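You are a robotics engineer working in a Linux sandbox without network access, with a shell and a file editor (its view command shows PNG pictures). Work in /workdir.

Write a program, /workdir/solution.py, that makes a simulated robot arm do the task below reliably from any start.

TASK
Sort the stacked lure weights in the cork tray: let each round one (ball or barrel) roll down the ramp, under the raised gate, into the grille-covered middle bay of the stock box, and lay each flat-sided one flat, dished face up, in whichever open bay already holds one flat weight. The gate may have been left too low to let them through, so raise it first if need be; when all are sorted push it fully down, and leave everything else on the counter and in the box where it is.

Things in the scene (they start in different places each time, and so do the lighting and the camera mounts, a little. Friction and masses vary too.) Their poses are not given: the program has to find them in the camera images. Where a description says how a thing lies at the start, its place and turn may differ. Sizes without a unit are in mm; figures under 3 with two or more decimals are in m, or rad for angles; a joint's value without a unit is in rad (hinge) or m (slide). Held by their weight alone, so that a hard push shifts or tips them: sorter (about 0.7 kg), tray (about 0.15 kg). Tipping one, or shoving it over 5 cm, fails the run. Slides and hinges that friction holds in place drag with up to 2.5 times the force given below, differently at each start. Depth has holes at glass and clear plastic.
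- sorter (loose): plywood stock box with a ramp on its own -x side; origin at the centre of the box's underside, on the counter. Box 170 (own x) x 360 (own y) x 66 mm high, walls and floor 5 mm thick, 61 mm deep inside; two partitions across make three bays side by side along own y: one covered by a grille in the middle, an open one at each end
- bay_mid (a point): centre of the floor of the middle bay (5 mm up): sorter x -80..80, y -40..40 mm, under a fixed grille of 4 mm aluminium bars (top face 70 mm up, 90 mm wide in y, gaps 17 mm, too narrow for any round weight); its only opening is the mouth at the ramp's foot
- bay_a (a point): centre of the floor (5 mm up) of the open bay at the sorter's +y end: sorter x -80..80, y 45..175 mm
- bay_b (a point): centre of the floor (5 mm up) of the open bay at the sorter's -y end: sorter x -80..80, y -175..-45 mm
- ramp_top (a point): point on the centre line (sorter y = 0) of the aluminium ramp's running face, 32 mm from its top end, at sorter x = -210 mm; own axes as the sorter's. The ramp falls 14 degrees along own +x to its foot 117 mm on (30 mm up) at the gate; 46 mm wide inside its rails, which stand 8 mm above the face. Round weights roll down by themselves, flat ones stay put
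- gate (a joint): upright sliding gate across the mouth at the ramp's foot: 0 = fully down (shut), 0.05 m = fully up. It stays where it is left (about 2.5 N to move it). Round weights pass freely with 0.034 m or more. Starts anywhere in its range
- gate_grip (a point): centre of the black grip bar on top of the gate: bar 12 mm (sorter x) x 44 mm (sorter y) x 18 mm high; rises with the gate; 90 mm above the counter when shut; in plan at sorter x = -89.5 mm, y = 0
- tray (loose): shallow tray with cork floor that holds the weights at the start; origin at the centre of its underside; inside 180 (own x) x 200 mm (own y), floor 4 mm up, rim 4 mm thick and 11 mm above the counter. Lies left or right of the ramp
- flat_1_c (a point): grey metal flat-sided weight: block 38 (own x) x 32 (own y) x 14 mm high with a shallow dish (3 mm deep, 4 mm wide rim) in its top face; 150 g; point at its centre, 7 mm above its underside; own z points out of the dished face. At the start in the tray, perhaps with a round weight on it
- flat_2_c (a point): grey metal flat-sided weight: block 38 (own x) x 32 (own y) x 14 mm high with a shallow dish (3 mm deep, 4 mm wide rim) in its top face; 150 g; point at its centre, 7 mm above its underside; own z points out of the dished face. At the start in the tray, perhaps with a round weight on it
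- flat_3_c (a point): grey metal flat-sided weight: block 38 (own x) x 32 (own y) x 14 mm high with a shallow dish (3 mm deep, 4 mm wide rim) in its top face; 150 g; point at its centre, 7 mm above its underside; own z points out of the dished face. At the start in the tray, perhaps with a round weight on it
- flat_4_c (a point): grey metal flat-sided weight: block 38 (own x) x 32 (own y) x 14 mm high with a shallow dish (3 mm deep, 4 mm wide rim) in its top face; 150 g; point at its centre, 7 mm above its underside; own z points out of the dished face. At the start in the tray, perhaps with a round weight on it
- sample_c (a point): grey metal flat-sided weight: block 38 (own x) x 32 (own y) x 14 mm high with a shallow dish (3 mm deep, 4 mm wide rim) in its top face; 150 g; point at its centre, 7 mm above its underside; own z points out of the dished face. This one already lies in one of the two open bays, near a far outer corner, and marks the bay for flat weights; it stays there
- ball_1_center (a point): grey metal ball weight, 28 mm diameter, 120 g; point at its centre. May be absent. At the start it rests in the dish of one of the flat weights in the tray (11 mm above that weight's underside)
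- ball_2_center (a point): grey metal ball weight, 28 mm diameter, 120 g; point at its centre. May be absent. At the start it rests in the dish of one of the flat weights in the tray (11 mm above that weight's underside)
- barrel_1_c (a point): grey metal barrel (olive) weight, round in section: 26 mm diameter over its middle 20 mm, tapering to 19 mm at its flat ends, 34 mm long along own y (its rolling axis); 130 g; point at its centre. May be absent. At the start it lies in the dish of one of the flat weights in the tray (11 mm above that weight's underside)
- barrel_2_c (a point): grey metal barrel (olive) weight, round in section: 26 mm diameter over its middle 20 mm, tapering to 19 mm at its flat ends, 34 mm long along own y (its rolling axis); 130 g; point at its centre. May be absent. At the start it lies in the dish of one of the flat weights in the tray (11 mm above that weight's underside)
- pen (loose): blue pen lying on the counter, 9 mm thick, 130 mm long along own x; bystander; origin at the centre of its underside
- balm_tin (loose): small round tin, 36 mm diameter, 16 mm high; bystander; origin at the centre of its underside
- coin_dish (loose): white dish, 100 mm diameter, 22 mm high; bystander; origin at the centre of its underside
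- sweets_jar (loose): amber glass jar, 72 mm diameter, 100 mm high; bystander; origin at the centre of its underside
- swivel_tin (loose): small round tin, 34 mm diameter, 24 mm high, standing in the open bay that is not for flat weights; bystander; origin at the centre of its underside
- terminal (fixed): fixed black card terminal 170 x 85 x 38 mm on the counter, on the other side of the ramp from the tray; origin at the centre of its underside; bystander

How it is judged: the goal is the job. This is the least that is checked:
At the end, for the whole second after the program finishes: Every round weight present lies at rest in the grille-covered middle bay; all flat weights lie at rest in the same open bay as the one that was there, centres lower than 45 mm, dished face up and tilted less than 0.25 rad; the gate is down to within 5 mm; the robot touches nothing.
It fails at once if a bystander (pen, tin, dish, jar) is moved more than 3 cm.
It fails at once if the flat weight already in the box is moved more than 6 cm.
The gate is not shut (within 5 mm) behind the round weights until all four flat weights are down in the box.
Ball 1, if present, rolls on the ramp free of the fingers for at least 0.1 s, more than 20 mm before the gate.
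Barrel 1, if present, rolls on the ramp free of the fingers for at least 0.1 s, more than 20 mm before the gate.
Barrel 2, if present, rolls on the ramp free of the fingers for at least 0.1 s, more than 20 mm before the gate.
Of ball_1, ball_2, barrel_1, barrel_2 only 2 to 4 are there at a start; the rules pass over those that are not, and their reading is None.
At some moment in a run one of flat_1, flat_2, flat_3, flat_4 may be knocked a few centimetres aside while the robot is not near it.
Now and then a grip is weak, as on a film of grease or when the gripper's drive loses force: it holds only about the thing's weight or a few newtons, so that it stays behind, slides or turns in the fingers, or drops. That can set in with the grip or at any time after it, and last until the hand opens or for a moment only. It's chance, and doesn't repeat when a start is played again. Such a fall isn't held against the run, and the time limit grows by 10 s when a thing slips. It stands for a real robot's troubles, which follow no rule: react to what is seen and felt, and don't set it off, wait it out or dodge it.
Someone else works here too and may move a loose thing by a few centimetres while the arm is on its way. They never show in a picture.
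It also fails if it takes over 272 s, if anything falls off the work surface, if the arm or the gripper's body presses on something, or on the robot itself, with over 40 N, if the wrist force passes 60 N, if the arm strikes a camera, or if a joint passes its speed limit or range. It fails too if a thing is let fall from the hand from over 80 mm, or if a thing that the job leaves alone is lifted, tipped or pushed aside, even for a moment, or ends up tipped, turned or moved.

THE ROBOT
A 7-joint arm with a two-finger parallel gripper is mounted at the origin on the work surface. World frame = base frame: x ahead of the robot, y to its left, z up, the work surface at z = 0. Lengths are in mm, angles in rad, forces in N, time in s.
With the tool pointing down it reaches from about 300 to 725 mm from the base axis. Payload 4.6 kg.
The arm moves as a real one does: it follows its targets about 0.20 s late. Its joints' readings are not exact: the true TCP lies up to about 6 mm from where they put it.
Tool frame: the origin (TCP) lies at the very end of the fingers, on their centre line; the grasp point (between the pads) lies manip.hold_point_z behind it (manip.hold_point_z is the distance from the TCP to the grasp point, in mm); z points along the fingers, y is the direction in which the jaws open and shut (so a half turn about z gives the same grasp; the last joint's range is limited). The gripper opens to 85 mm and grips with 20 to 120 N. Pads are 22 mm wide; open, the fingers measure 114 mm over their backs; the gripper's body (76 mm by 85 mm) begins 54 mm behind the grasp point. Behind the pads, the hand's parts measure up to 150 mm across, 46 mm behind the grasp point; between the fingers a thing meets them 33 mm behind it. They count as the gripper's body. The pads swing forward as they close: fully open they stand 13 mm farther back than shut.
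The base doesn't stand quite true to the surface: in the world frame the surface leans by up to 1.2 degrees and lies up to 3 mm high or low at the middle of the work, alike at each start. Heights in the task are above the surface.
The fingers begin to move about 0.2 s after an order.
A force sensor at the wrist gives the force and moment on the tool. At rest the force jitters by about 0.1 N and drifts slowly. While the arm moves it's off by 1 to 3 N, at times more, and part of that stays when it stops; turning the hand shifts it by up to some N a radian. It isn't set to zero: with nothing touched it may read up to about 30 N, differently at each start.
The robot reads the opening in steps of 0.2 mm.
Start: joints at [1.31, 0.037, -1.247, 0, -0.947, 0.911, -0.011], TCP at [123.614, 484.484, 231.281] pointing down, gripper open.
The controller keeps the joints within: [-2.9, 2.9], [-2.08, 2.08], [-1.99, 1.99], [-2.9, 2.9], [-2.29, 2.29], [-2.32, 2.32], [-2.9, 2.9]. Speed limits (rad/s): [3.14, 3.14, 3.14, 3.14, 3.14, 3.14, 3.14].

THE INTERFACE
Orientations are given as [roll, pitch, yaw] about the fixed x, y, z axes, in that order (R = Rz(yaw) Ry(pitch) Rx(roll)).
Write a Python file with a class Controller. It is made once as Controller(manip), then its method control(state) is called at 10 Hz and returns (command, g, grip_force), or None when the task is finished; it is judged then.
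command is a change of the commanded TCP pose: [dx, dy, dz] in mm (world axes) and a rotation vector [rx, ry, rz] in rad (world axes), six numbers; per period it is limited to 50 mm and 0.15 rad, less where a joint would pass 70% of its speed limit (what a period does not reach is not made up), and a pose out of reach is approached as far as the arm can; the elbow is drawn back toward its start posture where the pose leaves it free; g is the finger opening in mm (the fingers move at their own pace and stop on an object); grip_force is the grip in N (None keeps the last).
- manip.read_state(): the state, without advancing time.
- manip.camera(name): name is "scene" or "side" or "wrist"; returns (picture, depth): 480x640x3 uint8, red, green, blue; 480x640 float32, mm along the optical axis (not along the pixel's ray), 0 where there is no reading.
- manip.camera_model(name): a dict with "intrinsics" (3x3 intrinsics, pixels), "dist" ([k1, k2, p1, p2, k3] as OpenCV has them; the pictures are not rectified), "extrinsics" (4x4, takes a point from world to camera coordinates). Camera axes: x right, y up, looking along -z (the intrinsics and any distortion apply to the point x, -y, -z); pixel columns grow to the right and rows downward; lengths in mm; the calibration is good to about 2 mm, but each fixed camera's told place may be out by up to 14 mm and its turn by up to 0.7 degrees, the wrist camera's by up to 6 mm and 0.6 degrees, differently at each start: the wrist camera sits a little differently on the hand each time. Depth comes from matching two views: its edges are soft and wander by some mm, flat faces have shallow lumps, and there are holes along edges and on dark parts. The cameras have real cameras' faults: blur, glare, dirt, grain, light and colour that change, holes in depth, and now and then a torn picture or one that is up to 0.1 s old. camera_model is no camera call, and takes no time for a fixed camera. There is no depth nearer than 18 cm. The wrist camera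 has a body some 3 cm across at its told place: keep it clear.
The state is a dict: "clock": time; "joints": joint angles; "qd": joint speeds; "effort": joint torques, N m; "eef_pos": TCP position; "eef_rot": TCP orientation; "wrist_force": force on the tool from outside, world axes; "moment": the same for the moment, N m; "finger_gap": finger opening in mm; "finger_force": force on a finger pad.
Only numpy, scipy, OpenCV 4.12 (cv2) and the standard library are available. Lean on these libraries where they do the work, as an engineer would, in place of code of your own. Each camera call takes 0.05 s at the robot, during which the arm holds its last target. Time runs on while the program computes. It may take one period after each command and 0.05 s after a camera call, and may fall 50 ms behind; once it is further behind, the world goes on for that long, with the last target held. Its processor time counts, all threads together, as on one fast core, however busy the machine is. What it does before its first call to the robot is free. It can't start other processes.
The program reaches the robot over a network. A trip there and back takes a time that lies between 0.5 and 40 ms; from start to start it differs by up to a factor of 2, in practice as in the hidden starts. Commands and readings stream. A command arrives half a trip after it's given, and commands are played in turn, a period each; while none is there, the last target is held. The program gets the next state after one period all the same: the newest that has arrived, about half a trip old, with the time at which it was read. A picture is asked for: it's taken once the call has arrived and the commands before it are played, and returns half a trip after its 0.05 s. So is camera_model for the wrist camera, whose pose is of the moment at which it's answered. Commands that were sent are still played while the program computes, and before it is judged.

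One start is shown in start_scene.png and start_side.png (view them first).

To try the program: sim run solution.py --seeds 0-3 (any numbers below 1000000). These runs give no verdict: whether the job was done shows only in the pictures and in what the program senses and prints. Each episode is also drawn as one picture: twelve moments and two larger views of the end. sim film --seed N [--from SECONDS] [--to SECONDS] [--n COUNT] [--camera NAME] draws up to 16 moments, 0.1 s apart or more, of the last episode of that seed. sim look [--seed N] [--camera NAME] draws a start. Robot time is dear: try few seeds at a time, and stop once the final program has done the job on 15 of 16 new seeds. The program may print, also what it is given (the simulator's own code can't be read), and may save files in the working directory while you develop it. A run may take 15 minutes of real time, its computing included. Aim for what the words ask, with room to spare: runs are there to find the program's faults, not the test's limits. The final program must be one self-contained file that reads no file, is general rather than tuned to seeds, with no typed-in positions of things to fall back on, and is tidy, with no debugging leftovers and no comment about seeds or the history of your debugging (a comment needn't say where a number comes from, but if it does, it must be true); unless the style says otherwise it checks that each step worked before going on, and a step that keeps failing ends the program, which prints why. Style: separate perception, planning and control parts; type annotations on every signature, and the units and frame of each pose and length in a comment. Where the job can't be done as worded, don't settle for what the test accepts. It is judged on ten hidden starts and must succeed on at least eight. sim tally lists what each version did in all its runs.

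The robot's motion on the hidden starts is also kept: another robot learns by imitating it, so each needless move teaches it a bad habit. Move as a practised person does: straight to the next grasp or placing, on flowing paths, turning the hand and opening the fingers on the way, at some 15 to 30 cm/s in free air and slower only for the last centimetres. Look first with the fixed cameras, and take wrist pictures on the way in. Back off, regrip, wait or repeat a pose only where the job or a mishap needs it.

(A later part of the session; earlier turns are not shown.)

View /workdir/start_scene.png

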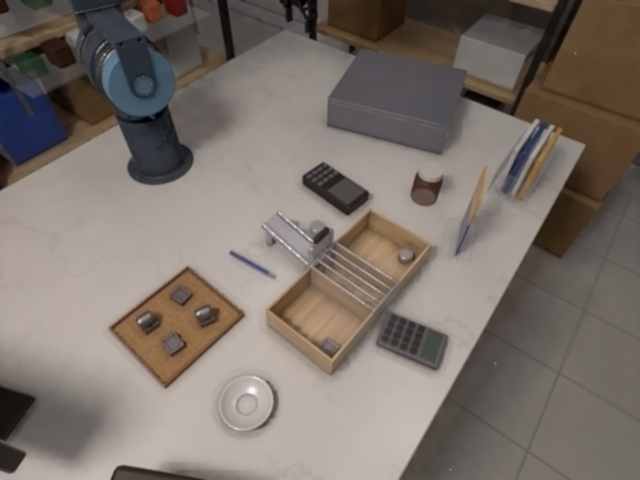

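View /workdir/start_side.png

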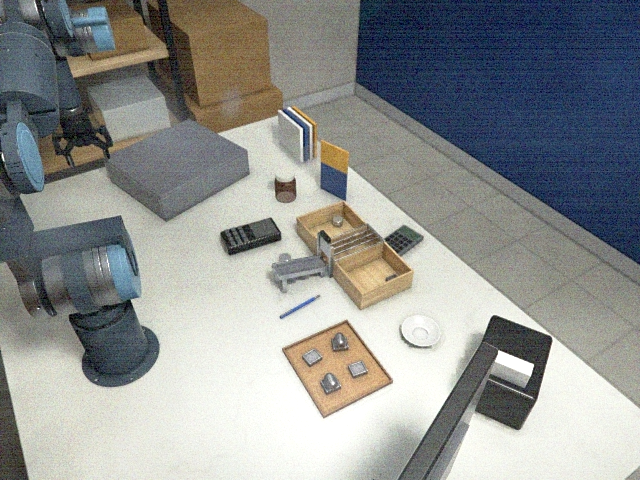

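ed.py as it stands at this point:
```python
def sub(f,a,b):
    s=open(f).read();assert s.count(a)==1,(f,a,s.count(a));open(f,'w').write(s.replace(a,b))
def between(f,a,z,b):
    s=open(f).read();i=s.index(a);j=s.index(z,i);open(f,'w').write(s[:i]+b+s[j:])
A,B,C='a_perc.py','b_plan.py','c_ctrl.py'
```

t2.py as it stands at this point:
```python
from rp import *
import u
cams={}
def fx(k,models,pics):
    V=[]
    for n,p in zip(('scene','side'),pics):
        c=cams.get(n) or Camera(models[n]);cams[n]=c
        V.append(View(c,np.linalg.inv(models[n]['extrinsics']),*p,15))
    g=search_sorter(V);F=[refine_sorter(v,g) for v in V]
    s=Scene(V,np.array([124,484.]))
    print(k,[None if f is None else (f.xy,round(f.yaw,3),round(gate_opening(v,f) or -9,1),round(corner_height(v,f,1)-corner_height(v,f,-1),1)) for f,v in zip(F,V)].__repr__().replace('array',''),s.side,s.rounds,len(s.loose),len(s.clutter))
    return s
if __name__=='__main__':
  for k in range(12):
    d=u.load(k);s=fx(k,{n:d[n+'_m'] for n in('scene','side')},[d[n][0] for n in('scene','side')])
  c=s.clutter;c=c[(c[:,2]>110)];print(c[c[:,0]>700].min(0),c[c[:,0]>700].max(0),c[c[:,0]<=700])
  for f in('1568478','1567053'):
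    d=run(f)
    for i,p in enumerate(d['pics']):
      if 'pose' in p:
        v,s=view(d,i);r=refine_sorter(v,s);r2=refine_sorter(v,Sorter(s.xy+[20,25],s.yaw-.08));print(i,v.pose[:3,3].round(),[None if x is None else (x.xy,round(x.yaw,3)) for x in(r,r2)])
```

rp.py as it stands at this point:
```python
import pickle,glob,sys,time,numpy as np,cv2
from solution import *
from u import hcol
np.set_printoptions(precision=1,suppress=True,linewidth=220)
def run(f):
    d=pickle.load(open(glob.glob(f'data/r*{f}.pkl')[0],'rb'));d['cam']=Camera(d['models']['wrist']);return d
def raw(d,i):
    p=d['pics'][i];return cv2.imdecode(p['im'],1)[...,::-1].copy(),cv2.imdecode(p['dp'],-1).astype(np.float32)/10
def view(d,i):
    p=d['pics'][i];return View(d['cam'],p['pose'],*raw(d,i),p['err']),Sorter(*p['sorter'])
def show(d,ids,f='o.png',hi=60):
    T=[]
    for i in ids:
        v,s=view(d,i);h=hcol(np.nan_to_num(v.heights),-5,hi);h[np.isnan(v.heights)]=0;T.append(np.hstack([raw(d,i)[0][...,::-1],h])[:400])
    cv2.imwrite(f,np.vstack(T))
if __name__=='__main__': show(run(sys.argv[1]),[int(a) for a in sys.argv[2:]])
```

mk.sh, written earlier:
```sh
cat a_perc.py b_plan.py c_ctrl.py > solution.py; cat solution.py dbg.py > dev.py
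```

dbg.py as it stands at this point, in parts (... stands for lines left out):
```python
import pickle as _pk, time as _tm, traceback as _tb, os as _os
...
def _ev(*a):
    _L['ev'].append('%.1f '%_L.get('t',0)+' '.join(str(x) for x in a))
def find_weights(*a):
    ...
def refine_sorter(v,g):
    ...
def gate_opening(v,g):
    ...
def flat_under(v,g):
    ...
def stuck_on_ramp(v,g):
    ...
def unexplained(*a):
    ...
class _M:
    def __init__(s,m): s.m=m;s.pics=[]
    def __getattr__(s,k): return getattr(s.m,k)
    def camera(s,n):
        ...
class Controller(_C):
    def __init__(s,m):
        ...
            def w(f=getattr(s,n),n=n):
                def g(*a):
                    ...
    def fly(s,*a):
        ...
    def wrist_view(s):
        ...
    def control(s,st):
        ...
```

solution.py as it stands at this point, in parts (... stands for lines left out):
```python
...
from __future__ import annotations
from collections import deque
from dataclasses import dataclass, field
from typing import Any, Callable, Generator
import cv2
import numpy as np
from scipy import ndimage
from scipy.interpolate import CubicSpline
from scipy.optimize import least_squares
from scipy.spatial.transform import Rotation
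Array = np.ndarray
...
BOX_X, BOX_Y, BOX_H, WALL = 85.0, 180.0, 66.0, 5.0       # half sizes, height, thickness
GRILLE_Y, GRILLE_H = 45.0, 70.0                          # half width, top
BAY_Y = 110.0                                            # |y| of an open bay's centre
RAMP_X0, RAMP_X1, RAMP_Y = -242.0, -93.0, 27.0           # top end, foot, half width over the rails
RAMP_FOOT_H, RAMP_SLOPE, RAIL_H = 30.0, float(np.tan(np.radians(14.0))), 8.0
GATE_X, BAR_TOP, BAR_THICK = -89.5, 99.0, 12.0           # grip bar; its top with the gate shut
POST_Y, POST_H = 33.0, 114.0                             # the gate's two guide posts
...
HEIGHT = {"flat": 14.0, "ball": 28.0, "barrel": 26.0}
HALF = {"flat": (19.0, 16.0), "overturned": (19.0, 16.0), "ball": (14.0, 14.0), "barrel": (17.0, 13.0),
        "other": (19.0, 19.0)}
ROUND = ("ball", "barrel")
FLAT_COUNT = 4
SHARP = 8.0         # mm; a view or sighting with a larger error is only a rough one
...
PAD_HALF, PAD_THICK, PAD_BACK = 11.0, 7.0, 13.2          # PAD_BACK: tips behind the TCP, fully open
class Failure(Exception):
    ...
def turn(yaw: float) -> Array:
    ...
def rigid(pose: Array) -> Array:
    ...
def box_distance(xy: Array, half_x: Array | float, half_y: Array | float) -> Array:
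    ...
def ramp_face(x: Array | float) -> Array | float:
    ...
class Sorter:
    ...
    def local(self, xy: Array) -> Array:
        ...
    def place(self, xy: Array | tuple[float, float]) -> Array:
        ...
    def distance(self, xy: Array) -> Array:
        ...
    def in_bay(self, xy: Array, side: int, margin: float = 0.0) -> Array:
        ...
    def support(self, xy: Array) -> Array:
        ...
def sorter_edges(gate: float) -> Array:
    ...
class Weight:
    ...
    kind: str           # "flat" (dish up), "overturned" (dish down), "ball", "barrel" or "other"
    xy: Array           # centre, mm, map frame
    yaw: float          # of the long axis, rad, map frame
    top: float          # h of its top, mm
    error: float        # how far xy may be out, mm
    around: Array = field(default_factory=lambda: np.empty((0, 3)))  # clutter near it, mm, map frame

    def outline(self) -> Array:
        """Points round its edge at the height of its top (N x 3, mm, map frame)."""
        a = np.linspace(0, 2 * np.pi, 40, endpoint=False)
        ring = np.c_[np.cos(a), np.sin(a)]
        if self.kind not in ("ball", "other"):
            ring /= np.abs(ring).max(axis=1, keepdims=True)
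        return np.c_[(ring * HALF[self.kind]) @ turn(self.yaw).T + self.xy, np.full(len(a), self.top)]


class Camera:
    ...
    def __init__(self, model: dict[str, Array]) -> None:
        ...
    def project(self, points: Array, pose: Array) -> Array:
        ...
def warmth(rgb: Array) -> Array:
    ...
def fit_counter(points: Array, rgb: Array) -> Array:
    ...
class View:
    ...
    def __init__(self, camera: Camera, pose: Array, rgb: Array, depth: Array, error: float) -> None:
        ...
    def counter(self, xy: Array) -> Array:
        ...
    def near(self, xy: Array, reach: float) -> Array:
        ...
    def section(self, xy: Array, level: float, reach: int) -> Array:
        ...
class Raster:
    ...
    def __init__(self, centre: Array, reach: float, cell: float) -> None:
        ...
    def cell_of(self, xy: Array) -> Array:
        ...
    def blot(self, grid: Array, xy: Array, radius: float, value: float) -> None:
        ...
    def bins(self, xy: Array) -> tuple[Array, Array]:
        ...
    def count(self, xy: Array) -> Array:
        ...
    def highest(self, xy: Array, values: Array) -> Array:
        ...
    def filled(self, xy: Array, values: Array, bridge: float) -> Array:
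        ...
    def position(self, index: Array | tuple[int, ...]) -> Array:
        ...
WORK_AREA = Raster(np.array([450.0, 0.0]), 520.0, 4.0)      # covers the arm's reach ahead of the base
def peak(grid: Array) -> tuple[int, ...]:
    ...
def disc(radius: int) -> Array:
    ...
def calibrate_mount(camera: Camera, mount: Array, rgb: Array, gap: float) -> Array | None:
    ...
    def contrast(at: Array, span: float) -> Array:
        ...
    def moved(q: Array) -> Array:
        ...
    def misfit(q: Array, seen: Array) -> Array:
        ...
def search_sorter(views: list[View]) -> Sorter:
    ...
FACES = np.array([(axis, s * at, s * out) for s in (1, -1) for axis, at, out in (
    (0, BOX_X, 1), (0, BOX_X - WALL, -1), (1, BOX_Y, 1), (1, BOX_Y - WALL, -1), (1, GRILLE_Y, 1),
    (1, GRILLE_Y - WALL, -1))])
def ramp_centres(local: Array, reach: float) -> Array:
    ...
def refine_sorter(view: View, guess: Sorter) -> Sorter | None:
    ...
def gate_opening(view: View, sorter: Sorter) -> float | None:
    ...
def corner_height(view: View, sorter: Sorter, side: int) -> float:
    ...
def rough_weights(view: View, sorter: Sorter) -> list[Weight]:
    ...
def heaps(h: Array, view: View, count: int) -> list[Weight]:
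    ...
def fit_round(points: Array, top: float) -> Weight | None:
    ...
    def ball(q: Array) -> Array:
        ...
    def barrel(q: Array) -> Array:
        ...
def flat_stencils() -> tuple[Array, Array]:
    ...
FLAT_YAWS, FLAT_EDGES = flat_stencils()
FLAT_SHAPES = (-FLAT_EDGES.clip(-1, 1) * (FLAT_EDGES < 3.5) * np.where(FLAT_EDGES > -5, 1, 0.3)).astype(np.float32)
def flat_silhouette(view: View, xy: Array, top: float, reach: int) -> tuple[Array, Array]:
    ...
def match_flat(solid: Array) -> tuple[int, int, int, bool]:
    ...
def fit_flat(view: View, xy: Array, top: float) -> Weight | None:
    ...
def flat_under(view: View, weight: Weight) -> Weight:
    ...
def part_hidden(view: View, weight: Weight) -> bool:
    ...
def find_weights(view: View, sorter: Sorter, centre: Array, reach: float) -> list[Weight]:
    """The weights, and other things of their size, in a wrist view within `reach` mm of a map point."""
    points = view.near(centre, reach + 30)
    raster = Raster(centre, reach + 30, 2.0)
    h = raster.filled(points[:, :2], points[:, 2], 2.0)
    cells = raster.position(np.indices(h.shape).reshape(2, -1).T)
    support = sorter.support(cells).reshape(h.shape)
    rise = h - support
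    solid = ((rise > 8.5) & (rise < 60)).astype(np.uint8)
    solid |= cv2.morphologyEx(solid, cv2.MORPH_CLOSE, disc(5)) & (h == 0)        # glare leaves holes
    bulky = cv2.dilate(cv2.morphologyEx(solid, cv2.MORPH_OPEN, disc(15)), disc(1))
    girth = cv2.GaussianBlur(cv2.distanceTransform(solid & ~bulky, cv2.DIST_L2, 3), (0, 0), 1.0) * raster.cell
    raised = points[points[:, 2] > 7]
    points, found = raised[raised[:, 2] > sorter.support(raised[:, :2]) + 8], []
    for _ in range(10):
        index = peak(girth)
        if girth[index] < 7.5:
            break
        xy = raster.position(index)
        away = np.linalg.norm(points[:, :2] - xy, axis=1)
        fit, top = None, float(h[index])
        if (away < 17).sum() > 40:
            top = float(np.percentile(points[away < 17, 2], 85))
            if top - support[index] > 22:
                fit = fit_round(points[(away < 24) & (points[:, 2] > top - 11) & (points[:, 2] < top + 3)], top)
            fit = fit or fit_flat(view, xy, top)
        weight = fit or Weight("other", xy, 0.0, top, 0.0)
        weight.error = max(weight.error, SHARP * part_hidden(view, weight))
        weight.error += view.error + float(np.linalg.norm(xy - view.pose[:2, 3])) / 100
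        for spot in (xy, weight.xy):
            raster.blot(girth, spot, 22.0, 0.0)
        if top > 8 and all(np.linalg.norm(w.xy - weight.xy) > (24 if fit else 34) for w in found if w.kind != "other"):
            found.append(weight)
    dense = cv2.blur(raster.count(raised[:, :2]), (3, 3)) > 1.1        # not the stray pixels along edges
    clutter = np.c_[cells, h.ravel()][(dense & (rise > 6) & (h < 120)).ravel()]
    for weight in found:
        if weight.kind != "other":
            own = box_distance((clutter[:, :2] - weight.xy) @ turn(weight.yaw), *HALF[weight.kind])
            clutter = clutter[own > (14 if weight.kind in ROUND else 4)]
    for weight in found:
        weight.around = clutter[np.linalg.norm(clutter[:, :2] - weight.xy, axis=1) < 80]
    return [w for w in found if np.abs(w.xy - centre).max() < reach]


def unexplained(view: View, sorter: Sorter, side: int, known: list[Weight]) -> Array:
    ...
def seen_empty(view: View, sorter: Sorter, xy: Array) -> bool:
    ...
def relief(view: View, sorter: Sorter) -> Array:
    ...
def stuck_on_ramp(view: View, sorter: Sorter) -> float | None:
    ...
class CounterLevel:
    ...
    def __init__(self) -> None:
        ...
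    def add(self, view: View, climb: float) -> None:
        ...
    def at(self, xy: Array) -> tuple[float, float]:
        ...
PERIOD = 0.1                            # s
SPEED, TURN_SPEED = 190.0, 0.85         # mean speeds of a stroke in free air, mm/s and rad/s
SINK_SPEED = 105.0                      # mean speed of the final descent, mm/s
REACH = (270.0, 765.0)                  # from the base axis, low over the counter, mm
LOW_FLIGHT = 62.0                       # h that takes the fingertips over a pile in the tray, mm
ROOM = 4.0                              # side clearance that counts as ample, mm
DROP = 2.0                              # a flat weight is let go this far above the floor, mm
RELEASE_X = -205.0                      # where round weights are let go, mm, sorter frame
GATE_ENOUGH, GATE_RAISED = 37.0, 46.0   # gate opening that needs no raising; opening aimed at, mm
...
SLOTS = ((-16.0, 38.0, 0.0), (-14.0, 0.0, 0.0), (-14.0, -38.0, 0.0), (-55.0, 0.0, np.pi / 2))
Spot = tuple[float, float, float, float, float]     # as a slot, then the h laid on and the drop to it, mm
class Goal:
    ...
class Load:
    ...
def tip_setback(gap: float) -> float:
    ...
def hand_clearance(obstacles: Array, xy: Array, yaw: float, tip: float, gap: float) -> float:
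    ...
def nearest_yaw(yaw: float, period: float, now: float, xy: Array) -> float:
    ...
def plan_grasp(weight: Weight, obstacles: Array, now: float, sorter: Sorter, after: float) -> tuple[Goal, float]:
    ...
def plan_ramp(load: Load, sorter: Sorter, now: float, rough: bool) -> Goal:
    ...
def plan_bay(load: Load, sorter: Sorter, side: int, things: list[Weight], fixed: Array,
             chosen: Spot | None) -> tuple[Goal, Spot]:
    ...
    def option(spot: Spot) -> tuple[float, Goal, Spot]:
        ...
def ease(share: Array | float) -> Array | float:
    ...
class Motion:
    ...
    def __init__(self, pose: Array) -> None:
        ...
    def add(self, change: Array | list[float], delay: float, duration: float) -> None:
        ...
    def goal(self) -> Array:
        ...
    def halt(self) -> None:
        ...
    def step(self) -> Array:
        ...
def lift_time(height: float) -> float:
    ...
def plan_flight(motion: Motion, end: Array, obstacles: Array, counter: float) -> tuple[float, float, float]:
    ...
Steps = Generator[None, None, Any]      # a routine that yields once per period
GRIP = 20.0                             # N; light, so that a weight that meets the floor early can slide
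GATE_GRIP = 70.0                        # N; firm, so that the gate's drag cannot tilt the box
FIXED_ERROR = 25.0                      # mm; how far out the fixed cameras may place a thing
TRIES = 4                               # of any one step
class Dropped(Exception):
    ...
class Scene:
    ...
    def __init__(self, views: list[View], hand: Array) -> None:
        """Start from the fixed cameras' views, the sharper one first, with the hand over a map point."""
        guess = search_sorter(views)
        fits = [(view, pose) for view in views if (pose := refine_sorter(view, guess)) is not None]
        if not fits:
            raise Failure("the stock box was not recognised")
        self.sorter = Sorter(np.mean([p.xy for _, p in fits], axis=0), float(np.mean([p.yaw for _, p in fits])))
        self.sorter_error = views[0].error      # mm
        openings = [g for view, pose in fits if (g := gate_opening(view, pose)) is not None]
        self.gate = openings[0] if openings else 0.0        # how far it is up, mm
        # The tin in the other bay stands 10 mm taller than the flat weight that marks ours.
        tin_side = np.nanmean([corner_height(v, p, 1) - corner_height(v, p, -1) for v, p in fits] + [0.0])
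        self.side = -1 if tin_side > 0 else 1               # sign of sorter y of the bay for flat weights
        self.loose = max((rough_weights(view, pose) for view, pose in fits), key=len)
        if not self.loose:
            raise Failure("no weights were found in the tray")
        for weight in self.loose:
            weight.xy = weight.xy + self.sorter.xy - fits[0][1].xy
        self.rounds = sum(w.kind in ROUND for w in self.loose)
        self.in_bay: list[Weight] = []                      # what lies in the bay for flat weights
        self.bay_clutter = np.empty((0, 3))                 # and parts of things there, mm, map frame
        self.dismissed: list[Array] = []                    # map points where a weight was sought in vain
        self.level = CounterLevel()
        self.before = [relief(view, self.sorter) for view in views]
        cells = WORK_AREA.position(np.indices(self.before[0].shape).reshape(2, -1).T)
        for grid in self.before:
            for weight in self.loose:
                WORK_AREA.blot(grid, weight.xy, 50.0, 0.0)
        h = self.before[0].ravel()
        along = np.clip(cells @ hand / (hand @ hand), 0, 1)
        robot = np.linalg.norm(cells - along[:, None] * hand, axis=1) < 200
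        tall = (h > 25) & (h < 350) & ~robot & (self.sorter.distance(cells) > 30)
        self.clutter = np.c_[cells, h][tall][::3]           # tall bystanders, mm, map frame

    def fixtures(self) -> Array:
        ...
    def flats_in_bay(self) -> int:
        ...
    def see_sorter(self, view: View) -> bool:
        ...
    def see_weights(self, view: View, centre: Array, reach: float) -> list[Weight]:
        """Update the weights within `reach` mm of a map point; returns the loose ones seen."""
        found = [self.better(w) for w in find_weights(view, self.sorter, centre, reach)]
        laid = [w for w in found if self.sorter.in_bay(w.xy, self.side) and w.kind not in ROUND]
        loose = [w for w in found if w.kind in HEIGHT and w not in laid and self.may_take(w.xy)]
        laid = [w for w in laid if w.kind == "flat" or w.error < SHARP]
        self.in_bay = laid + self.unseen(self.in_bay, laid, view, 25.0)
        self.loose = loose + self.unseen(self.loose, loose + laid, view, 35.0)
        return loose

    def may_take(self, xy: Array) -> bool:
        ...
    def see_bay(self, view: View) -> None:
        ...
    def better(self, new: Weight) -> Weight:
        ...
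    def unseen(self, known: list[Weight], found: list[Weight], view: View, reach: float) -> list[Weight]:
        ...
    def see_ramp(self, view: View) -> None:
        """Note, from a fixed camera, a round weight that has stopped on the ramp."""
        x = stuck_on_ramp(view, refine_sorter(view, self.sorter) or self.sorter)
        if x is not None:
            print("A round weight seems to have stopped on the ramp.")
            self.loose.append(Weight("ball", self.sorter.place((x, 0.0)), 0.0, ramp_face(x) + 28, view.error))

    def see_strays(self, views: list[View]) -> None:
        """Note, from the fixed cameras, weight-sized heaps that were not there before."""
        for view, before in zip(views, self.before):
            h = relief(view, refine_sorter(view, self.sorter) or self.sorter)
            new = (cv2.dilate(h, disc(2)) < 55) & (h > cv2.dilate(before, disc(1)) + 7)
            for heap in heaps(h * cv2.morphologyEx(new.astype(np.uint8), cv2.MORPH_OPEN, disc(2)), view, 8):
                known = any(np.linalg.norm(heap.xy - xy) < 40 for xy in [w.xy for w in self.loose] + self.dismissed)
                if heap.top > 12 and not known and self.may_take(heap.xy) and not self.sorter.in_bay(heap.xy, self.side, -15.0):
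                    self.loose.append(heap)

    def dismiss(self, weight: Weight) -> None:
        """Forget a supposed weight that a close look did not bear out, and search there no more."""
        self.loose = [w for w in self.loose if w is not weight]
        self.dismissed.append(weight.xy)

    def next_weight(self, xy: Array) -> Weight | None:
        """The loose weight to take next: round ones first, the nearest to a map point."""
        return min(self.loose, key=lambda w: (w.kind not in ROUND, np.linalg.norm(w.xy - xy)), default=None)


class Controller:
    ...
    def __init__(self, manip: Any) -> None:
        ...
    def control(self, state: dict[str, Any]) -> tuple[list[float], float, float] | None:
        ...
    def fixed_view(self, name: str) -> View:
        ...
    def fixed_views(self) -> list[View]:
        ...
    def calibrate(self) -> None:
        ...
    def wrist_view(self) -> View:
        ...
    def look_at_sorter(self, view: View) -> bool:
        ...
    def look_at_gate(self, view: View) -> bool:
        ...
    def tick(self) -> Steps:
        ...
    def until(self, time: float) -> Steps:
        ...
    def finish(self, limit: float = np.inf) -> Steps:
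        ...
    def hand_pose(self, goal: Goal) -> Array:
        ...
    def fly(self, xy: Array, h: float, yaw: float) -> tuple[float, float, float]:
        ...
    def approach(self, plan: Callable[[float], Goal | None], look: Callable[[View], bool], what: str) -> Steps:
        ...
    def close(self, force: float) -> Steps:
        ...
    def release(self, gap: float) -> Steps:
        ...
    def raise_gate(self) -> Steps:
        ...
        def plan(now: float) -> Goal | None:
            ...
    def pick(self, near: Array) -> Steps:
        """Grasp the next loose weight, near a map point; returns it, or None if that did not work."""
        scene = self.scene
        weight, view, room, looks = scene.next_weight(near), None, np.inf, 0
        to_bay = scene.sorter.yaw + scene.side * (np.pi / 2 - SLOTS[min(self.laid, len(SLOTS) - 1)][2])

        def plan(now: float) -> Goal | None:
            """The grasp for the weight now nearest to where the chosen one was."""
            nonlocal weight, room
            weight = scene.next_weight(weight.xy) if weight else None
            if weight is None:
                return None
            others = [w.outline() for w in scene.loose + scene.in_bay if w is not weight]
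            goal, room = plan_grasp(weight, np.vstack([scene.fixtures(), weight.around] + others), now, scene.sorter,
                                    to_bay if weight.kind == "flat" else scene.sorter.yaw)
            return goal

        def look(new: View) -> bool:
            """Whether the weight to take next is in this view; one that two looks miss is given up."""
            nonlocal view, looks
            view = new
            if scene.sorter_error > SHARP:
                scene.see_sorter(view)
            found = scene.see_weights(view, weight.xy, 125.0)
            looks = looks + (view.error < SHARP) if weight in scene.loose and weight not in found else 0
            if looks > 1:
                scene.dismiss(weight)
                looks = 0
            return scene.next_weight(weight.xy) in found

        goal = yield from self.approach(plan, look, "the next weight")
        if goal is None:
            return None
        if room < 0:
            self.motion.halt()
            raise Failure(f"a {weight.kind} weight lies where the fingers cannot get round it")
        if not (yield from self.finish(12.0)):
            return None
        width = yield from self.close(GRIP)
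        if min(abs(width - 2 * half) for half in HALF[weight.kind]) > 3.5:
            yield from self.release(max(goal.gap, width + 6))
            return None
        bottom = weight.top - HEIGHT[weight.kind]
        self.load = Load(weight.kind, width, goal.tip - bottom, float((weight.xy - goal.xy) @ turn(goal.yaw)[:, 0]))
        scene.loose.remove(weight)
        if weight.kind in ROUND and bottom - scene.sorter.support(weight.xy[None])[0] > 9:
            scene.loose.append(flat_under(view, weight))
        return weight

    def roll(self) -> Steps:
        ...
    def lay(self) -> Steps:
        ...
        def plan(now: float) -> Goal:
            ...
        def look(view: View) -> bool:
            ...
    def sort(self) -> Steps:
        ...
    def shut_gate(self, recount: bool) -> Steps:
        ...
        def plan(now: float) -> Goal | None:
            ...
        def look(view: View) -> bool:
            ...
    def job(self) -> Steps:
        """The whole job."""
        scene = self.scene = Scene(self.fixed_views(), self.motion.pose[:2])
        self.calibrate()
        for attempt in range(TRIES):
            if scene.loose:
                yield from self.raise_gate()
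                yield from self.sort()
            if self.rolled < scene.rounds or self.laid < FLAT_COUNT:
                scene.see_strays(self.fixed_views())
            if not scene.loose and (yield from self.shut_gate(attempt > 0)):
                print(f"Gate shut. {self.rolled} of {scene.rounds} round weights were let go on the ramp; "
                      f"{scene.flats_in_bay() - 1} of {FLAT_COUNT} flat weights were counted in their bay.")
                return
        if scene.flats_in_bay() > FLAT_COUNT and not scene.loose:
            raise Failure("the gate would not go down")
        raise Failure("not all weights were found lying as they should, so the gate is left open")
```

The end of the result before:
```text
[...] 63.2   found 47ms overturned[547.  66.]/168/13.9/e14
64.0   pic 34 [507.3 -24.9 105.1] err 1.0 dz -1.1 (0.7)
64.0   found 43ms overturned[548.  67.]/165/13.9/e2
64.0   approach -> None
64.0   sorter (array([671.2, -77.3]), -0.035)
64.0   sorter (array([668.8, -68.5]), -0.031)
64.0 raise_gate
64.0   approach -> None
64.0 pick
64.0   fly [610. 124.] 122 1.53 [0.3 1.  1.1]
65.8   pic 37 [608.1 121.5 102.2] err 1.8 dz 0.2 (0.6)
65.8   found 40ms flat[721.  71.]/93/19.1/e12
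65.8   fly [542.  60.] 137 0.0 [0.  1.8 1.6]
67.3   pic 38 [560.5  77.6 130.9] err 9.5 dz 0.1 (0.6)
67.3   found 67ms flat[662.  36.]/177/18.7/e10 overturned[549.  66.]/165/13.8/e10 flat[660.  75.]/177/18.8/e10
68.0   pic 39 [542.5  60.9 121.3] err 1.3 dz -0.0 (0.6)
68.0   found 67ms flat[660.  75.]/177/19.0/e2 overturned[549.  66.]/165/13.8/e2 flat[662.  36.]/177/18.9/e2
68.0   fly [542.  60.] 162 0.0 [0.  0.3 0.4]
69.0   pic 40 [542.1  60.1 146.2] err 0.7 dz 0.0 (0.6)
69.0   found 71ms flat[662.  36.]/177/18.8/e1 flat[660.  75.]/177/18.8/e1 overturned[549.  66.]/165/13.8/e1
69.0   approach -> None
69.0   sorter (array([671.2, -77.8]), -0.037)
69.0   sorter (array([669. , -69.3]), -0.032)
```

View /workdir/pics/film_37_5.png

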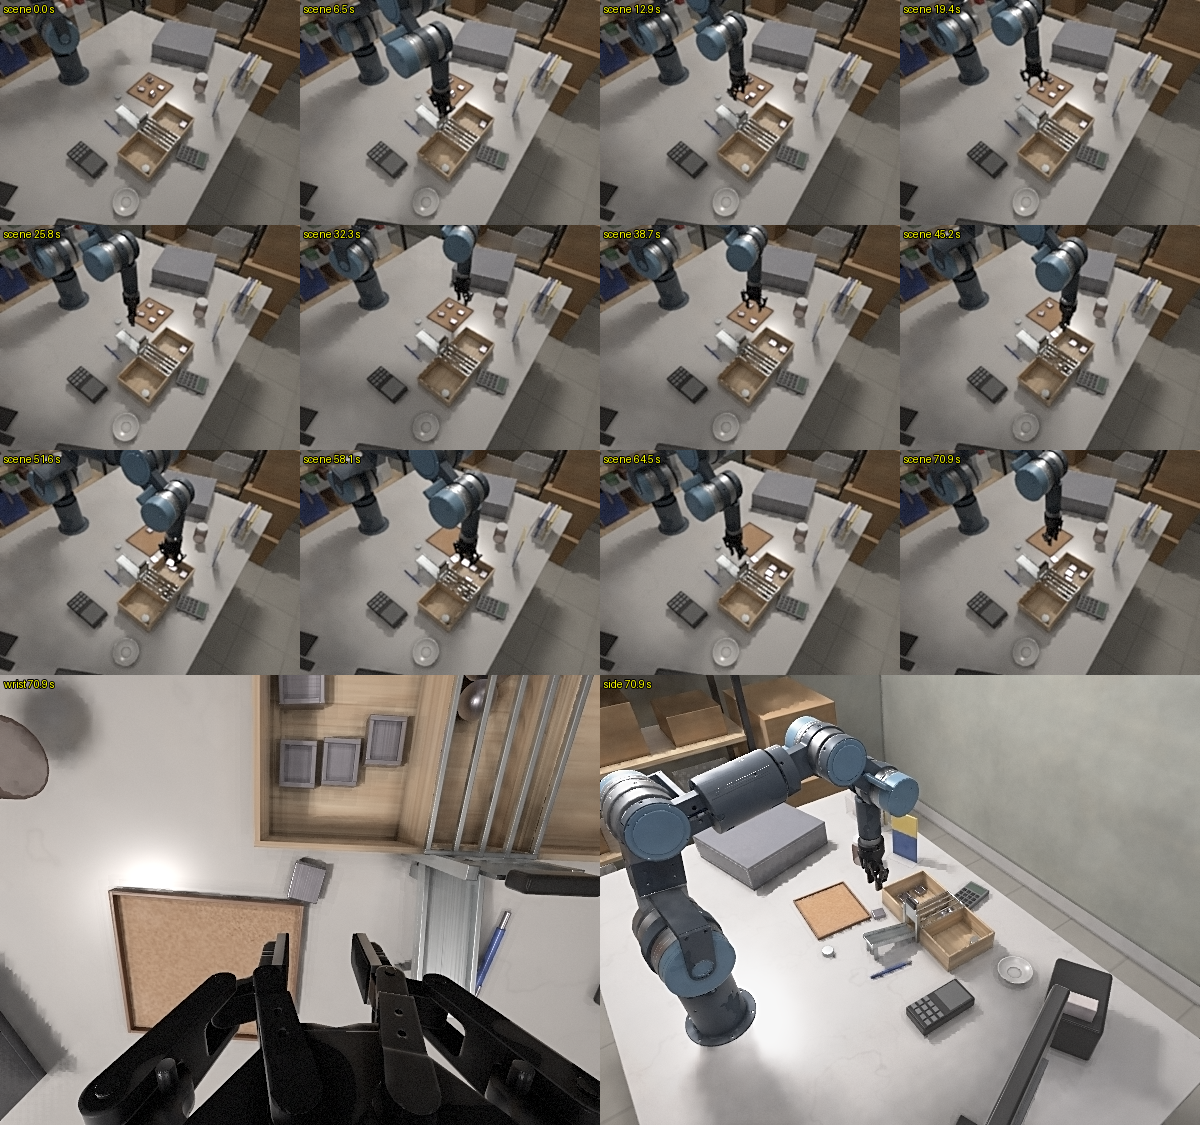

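```bash
cd /workdir; python3 - <<'E'
from ed import *
between(C,"    def see_strays(","    def dismiss(",'''    def see_strays(self, views: list[View]) -> None:
        """Note, from the fixed cameras, weight-sized heaps that were not there before."""
        for view, before in zip(views, self.before):
            sorter = refine_sorter(view, self.sorter) or self.sorter
            h = relief(view, sorter)
            new = (cv2.dilate(h, disc(2)) < 55) & (h > cv2.dilate(before, disc(1)) + 7)
            for heap in heaps(h * cv2.morphologyEx(new.astype(np.uint8), cv2.MORPH_OPEN, disc(2)), view, 8):
                points = view.near(heap.xy, 10.0)
                rise = points[:, 2] - sorter.support(points[:, :2])
                solid = ((rise > 9) & (rise < 45)).sum() > max(18, 0.7 * len(points))
                known = any(np.linalg.norm(heap.xy - xy) < 40 for xy in [w.xy for w in self.loose] + self.dismissed)
                if solid and not known and self.may_take(heap.xy) and not sorter.in_bay(heap.xy, self.side):
                    heap.xy = self.sorter.place(sorter.local(heap.xy))
                    self.loose.append(heap)

''')
sub(C,'''        self.in_bay = laid + self.unseen''','''        self.overturned |= any(w.kind == "overturned" and w.error < SHARP and self.may_take(w.xy) for w in found)
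        self.in_bay = laid + self.unseen''')
sub(C,"        self.level = CounterLevel()\n","        self.overturned = False                             # a flat weight was seen lying dish down\n        self.level = CounterLevel()\n")
sub(C,'''        raise Failure("not all weights were found''','''        if scene.overturned:
            raise Failure("a flat weight fell dish down and cannot be turned over, so the gate is left open")
        raise Failure("not all weights were found''')
E
sh mk.sh; python3 - <<'E'
from t2 import *
for f,pairs in(('1698291',[(28,29),(31,32),(35,36)]),('1616609',[(22,23)])):
  d=run(f);s=fx(0,d['models'],[raw(d,0),raw(d,1)])
  for a,b in pairs:
    V=[View(cams[n],np.linalg.inv(d['models'][n]['extrinsics']),*raw(d,i),15) for n,i in(('scene',a),('side',b))]
    s.loose=[];s.sorter=Sorter(*d['pics'][a-1]['sorter']);s.see_strays(V);print([(w.kind,w.xy,w.top) for w in s.loose])
E
(cat dev.py; sed 's/__PLAN__/{2:0.65,6:2.4}/' drop.py) > devd.py; sim run devd.py --seeds 8-11
```

```text
0 [(([670. , -77.5]), -0.022, 12.4, -11.4), (([667.3, -69.3]), -0.03, 8.7, -8.8)] 1 2 4 829
[]
[]
[('flat', array([542.,  65.]), 15.487220764160156)]
0 [(([676.5,   0.6]), 0.064, 41.6, -11.9), (([673.7,  -8.6]), 0.061, 38.9, -6.7)] 1 2 4 807
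[]
seed 8: ran (64.98 s, 1.14 s of it while the program computed)
  peaks (forces smoothed over 0.04 s; joint_speed as a share of its limit): {'wrist_N': 19.99, 'joint_speed': 0.55}; upsets: ['flat_4 knocked at 16.7 s']
  printed:
    forced drop ball 16.5583 [376.6 238.5  97. ]
    A ball weight slipped from the fingers; looking for it.
    forced drop flat 43.675 [621.4 113.2  98.7]
    A flat weight slipped from the fingers; looking for it.
    Gate shut. 3 of 3 round weights were let go on the ramp; 4 of 4 flat weights were counted in their bay.
    LOG data/r1715493.pkl
seed 9: stopped at 36.53 s: the force at the wrist passed 60 N (36.53 s, 0.68 s of it while the program computed)
  peaks (forces smoothed over 0.04 s; joint_speed as a share of its limit): {'wrist_N': 61.79, 'joint_speed': 0.55}
  printed:
    forced drop barrel 16.575 [500.9 210.8  95.2]
    A barrel weight slipped from the fingers; looking for it.
seed 10: ran (62.09 s, 1.18 s of it while the program computed)
  peaks (forces smoothed over 0.04 s; joint_speed as a share of its limit): {'wrist_N': 21.28, 'joint_speed': 0.47}; upsets: ['flat_2 knocked at 19.1 s']
  printed:
    forced drop barrel 13.575 [ 453.  -325.6   95.4]
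    A barrel weight slipped from the fingers; looking for it.
    forced drop flat 45.3083 [624.  -15.1 126.3]
    A flat weight slipped from the fingers; looking for it.
    Gate shut. 2 of 2 round weights were let go on the ramp; 4 of 4 flat weights were counted in their bay.
    LOG data/r1714622.pkl
seed 11: ran (63.83 s, 1.37 s of it while the program computed)
  peaks (forces smoothed over 0.04 s; joint_speed as a share of its limit): {'wrist_N': 22.87, 'joint_speed': 0.56}; upsets: ['flat_3 knocked at 24.4 s']
  printed:
    forced drop barrel 17.5083 [406.1 283.6  94.7]
    A barrel weight slipped from the fingers; looking for it.
    forced drop flat 47.7667 [621.5  -7.7  98.6]
    A flat weight slipped from the fingers; looking for it.
    Gate shut. 2 of 2 round weights were let go on the ramp; 4 of 4 flat weights were counted in their bay.
    LOG data/r1714693.pkl
seed 8 drawn, picture: /workdir/pics/film_41_8.png
seed 9 drawn, picture: /workdir/pics/film_41_9.png
seed 10 drawn, picture: /workdir/pics/film_41_10.png
seed 11 drawn, picture: /workdir/pics/film_41_11.png
4 run
```

```bash
cd /workdir; sim film --seed 9 --from 33.5 --to 36.5 --n 9 --camera wrist; sim film --seed 9 --from 16.5 --to 36.5 --n 12 --camera side; ls -t pics | head -2
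```

```text
picture: /workdir/pics/part_1_9.png
picture: /workdir/pics/part_2_9.png
part_2_9.png
part_1_9.png
```

View /workdir/pics/part_1_9.png

View /workdir/pics/part_2_9.png

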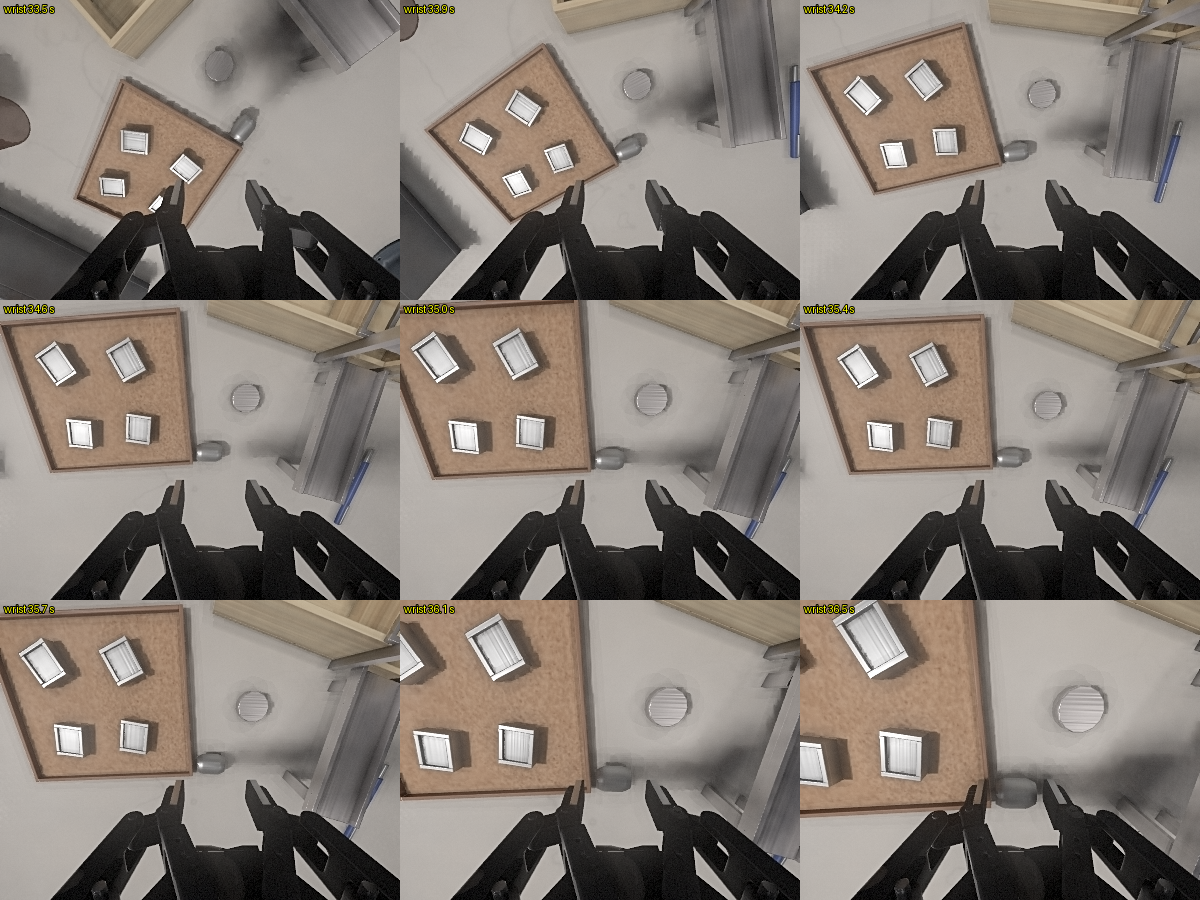

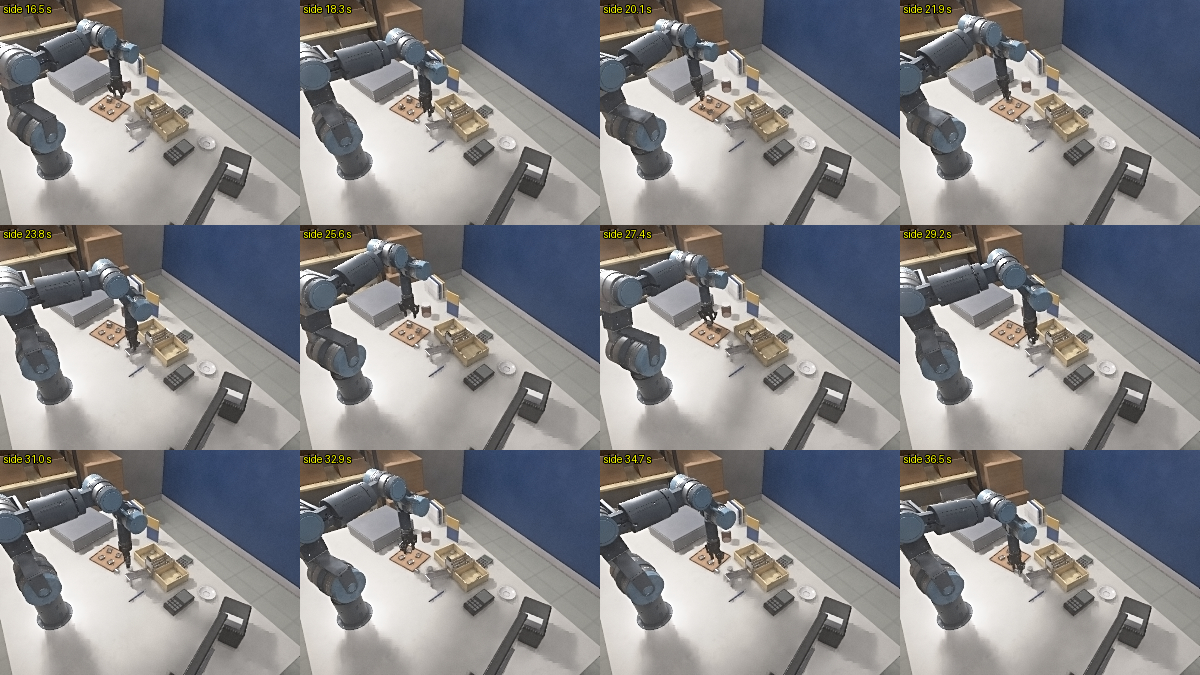

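```bash
cd /workdir; python3 - <<'E'
from ed import *
between(A,'''            own = box_distance((clutter[:, :2] - weight.xy)''','''    for weight in found:
        weight.around''','''            clutter = clutter[~weight.owns(clutter, weight.is_stacked(sorter))]
''')
sub(A,'''    def outline(self)''','''    def is_stacked(self, sorter: Sorter) -> bool:
        """Whether it is a round weight that sits on a flat one."""
        return self.kind in ROUND and self.top - HEIGHT[self.kind] - sorter.support(self.xy[None])[0] > 9

    def owns(self, points: Array, stacked: bool) -> Array:
        """Which points (mm, map frame) are its own, or its flat's if `stacked`; a low rim beside it is not."""
        p = (points[:, :2] - self.xy) @ turn(self.yaw)
        away = np.linalg.norm(p, axis=1) - 14 if self.kind == "ball" else box_distance(p, *HALF[self.kind])
        own = (away < 2) | (away < 5) & (points[:, 2] > self.top - (13 if self.kind in ROUND else 5))
        return own | (away < 15) & (points[:, 2] > self.top - HEIGHT[self.kind] - 2) if stacked else own

    def outline(self)''')
sub(C,"if weight.kind in ROUND and bottom - scene.sorter.support(weight.xy[None])[0] > 9:","if weight.is_stacked(scene.sorter):")
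sub('dbg.py',"    _L['ev'].append(","    _L['ev'].append(")
E
sh mk.sh; cat > t5.py <<'E'
from rp import *
T=[];n=0;bad=0
for f in('1674722','1665670','1676568','1669418','1648491','1665627','1715493','1714622','1714693','1668219'):
    d=run(f)
    for i,p in enumerate(d['pics']):
        if 'pose' in p and p['err']<4 and p['pose'][2,3]<245:
            v,s=view(d,i);c=(p['pose']@[-11*-1,-33,-230,1])[:2];c=(p['pose']@np.linalg.inv(d['mount']))[:2,3]
            W=[w for w in find_weights(v,s,c,125) if w.kind in HEIGHT]
            if not W: continue
            w=min(W,key=lambda w:np.linalg.norm(w.xy-c))
            if np.linalg.norm(w.xy-c)>12: continue
            a=w.around[w.around[:,2]>(w.top-12 if w.kind=='flat' else w.top-HEIGHT[w.kind]/2-8)]
            dist=box_distance((a[:,:2]-w.xy)@turn(w.yaw),*HALF[w.kind]).min(initial=99);n+=1
            if dist<12:
                g,room=plan_grasp(w,w.around,w.yaw+1.57,s,w.yaw+1.57);print(f,i,w.kind,'%.1f'%dist,(box_distance((a[:,:2]-w.xy)@turn(w.yaw),*HALF[w.kind])<8).sum(),g.width,g.gap,round(room,1))
                im=np.zeros((300,300,3),np.uint8);q=lambda p:(int(150-3*(p[1]-w.xy[1])),int(150-3*(p[0]-w.xy[0])))
                for p in a: cv2.circle(im,q(p),1,(255,255,255),-1)
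                for p in w.outline(): cv2.circle(im,q(p),1,(0,255,0),-1)
                for sg in(1,-1):cv2.polylines(im,[np.array([q(g.xy+turn(g.yaw)@[x,sg*(g.gap/2+y)]) for x,y in((11,0),(11,15),(-11,15),(-11,0))])],True,(0,0,255))
                T.append(im)
print(n,len(T));T=T[:24]
while len(T)%6:T.append(T[0]*0)
cv2.imwrite('o.png',np.vstack([np.hstack(T[i:i+6]) for i in range(0,len(T),6)]))
E
python3 t5.py
```

View /workdir/o.png

```text
1674722 13 flat 2.1 2 32.0 52.0 6.6
1674722 18 flat 2.2 1 38.0 58.0 7.2
1665670 18 flat 2.0 3 32.0 52.0 10.0
1665670 24 flat 2.1 2 32.0 52.0 10.1
1676568 11 flat 2.0 1 32.0 52.0 10.0
1676568 14 flat 2.1 2 32.0 52.0 10.1
1676568 16 flat 2.1 47 32.0 52.0 6.2
1676568 18 flat 2.2 3 32.0 52.0 10.2
1669418 20 flat 2.2 1 32.0 52.0 10.2
1669418 26 flat 2.0 6 32.0 52.0 10.0
1669418 29 flat 2.1 49 38.0 58.0 5.1
1669418 30 flat 2.3 29 38.0 58.0 2.8
1648491 22 flat 2.0 37 32.0 52.0 4.0
1648491 24 flat 2.4 35 32.0 52.0 4.7
1665627 16 flat 2.2 1 32.0 52.0 10.2
1665627 19 flat 2.4 3 32.0 52.0 10.4
1665627 21 flat 2.0 3 38.0 58.0 7.0
1665627 23 flat 8.7 0 38.0 58.0 5.6
1715493 17 flat 2.4 2 32.0 52.0 10.4
1715493 22 flat 2.1 2 38.0 58.0 4.8
1715493 24 flat 2.2 1 38.0 58.0 5.8
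1714622 11 barrel 4.0 18 26.0 46.0 5.5
1714622 13 flat 2.0 2 32.0 52.0 5.0
1714693 17 flat 2.0 1 38.0 58.0 7.0
1714693 20 flat 2.3 2 38.0 58.0 7.3
1714693 22 flat 2.1 3 38.0 58.0 4.9
1668219 20 flat 2.0 1 38.0 58.0 5.3
1668219 23 flat 4.4 1 38.0 58.0 6.8
1668219 25 flat 2.0 2 38.0 58.0 4.3
1668219 27 flat 2.2 2 38.0 58.0 3.8
76 30
```

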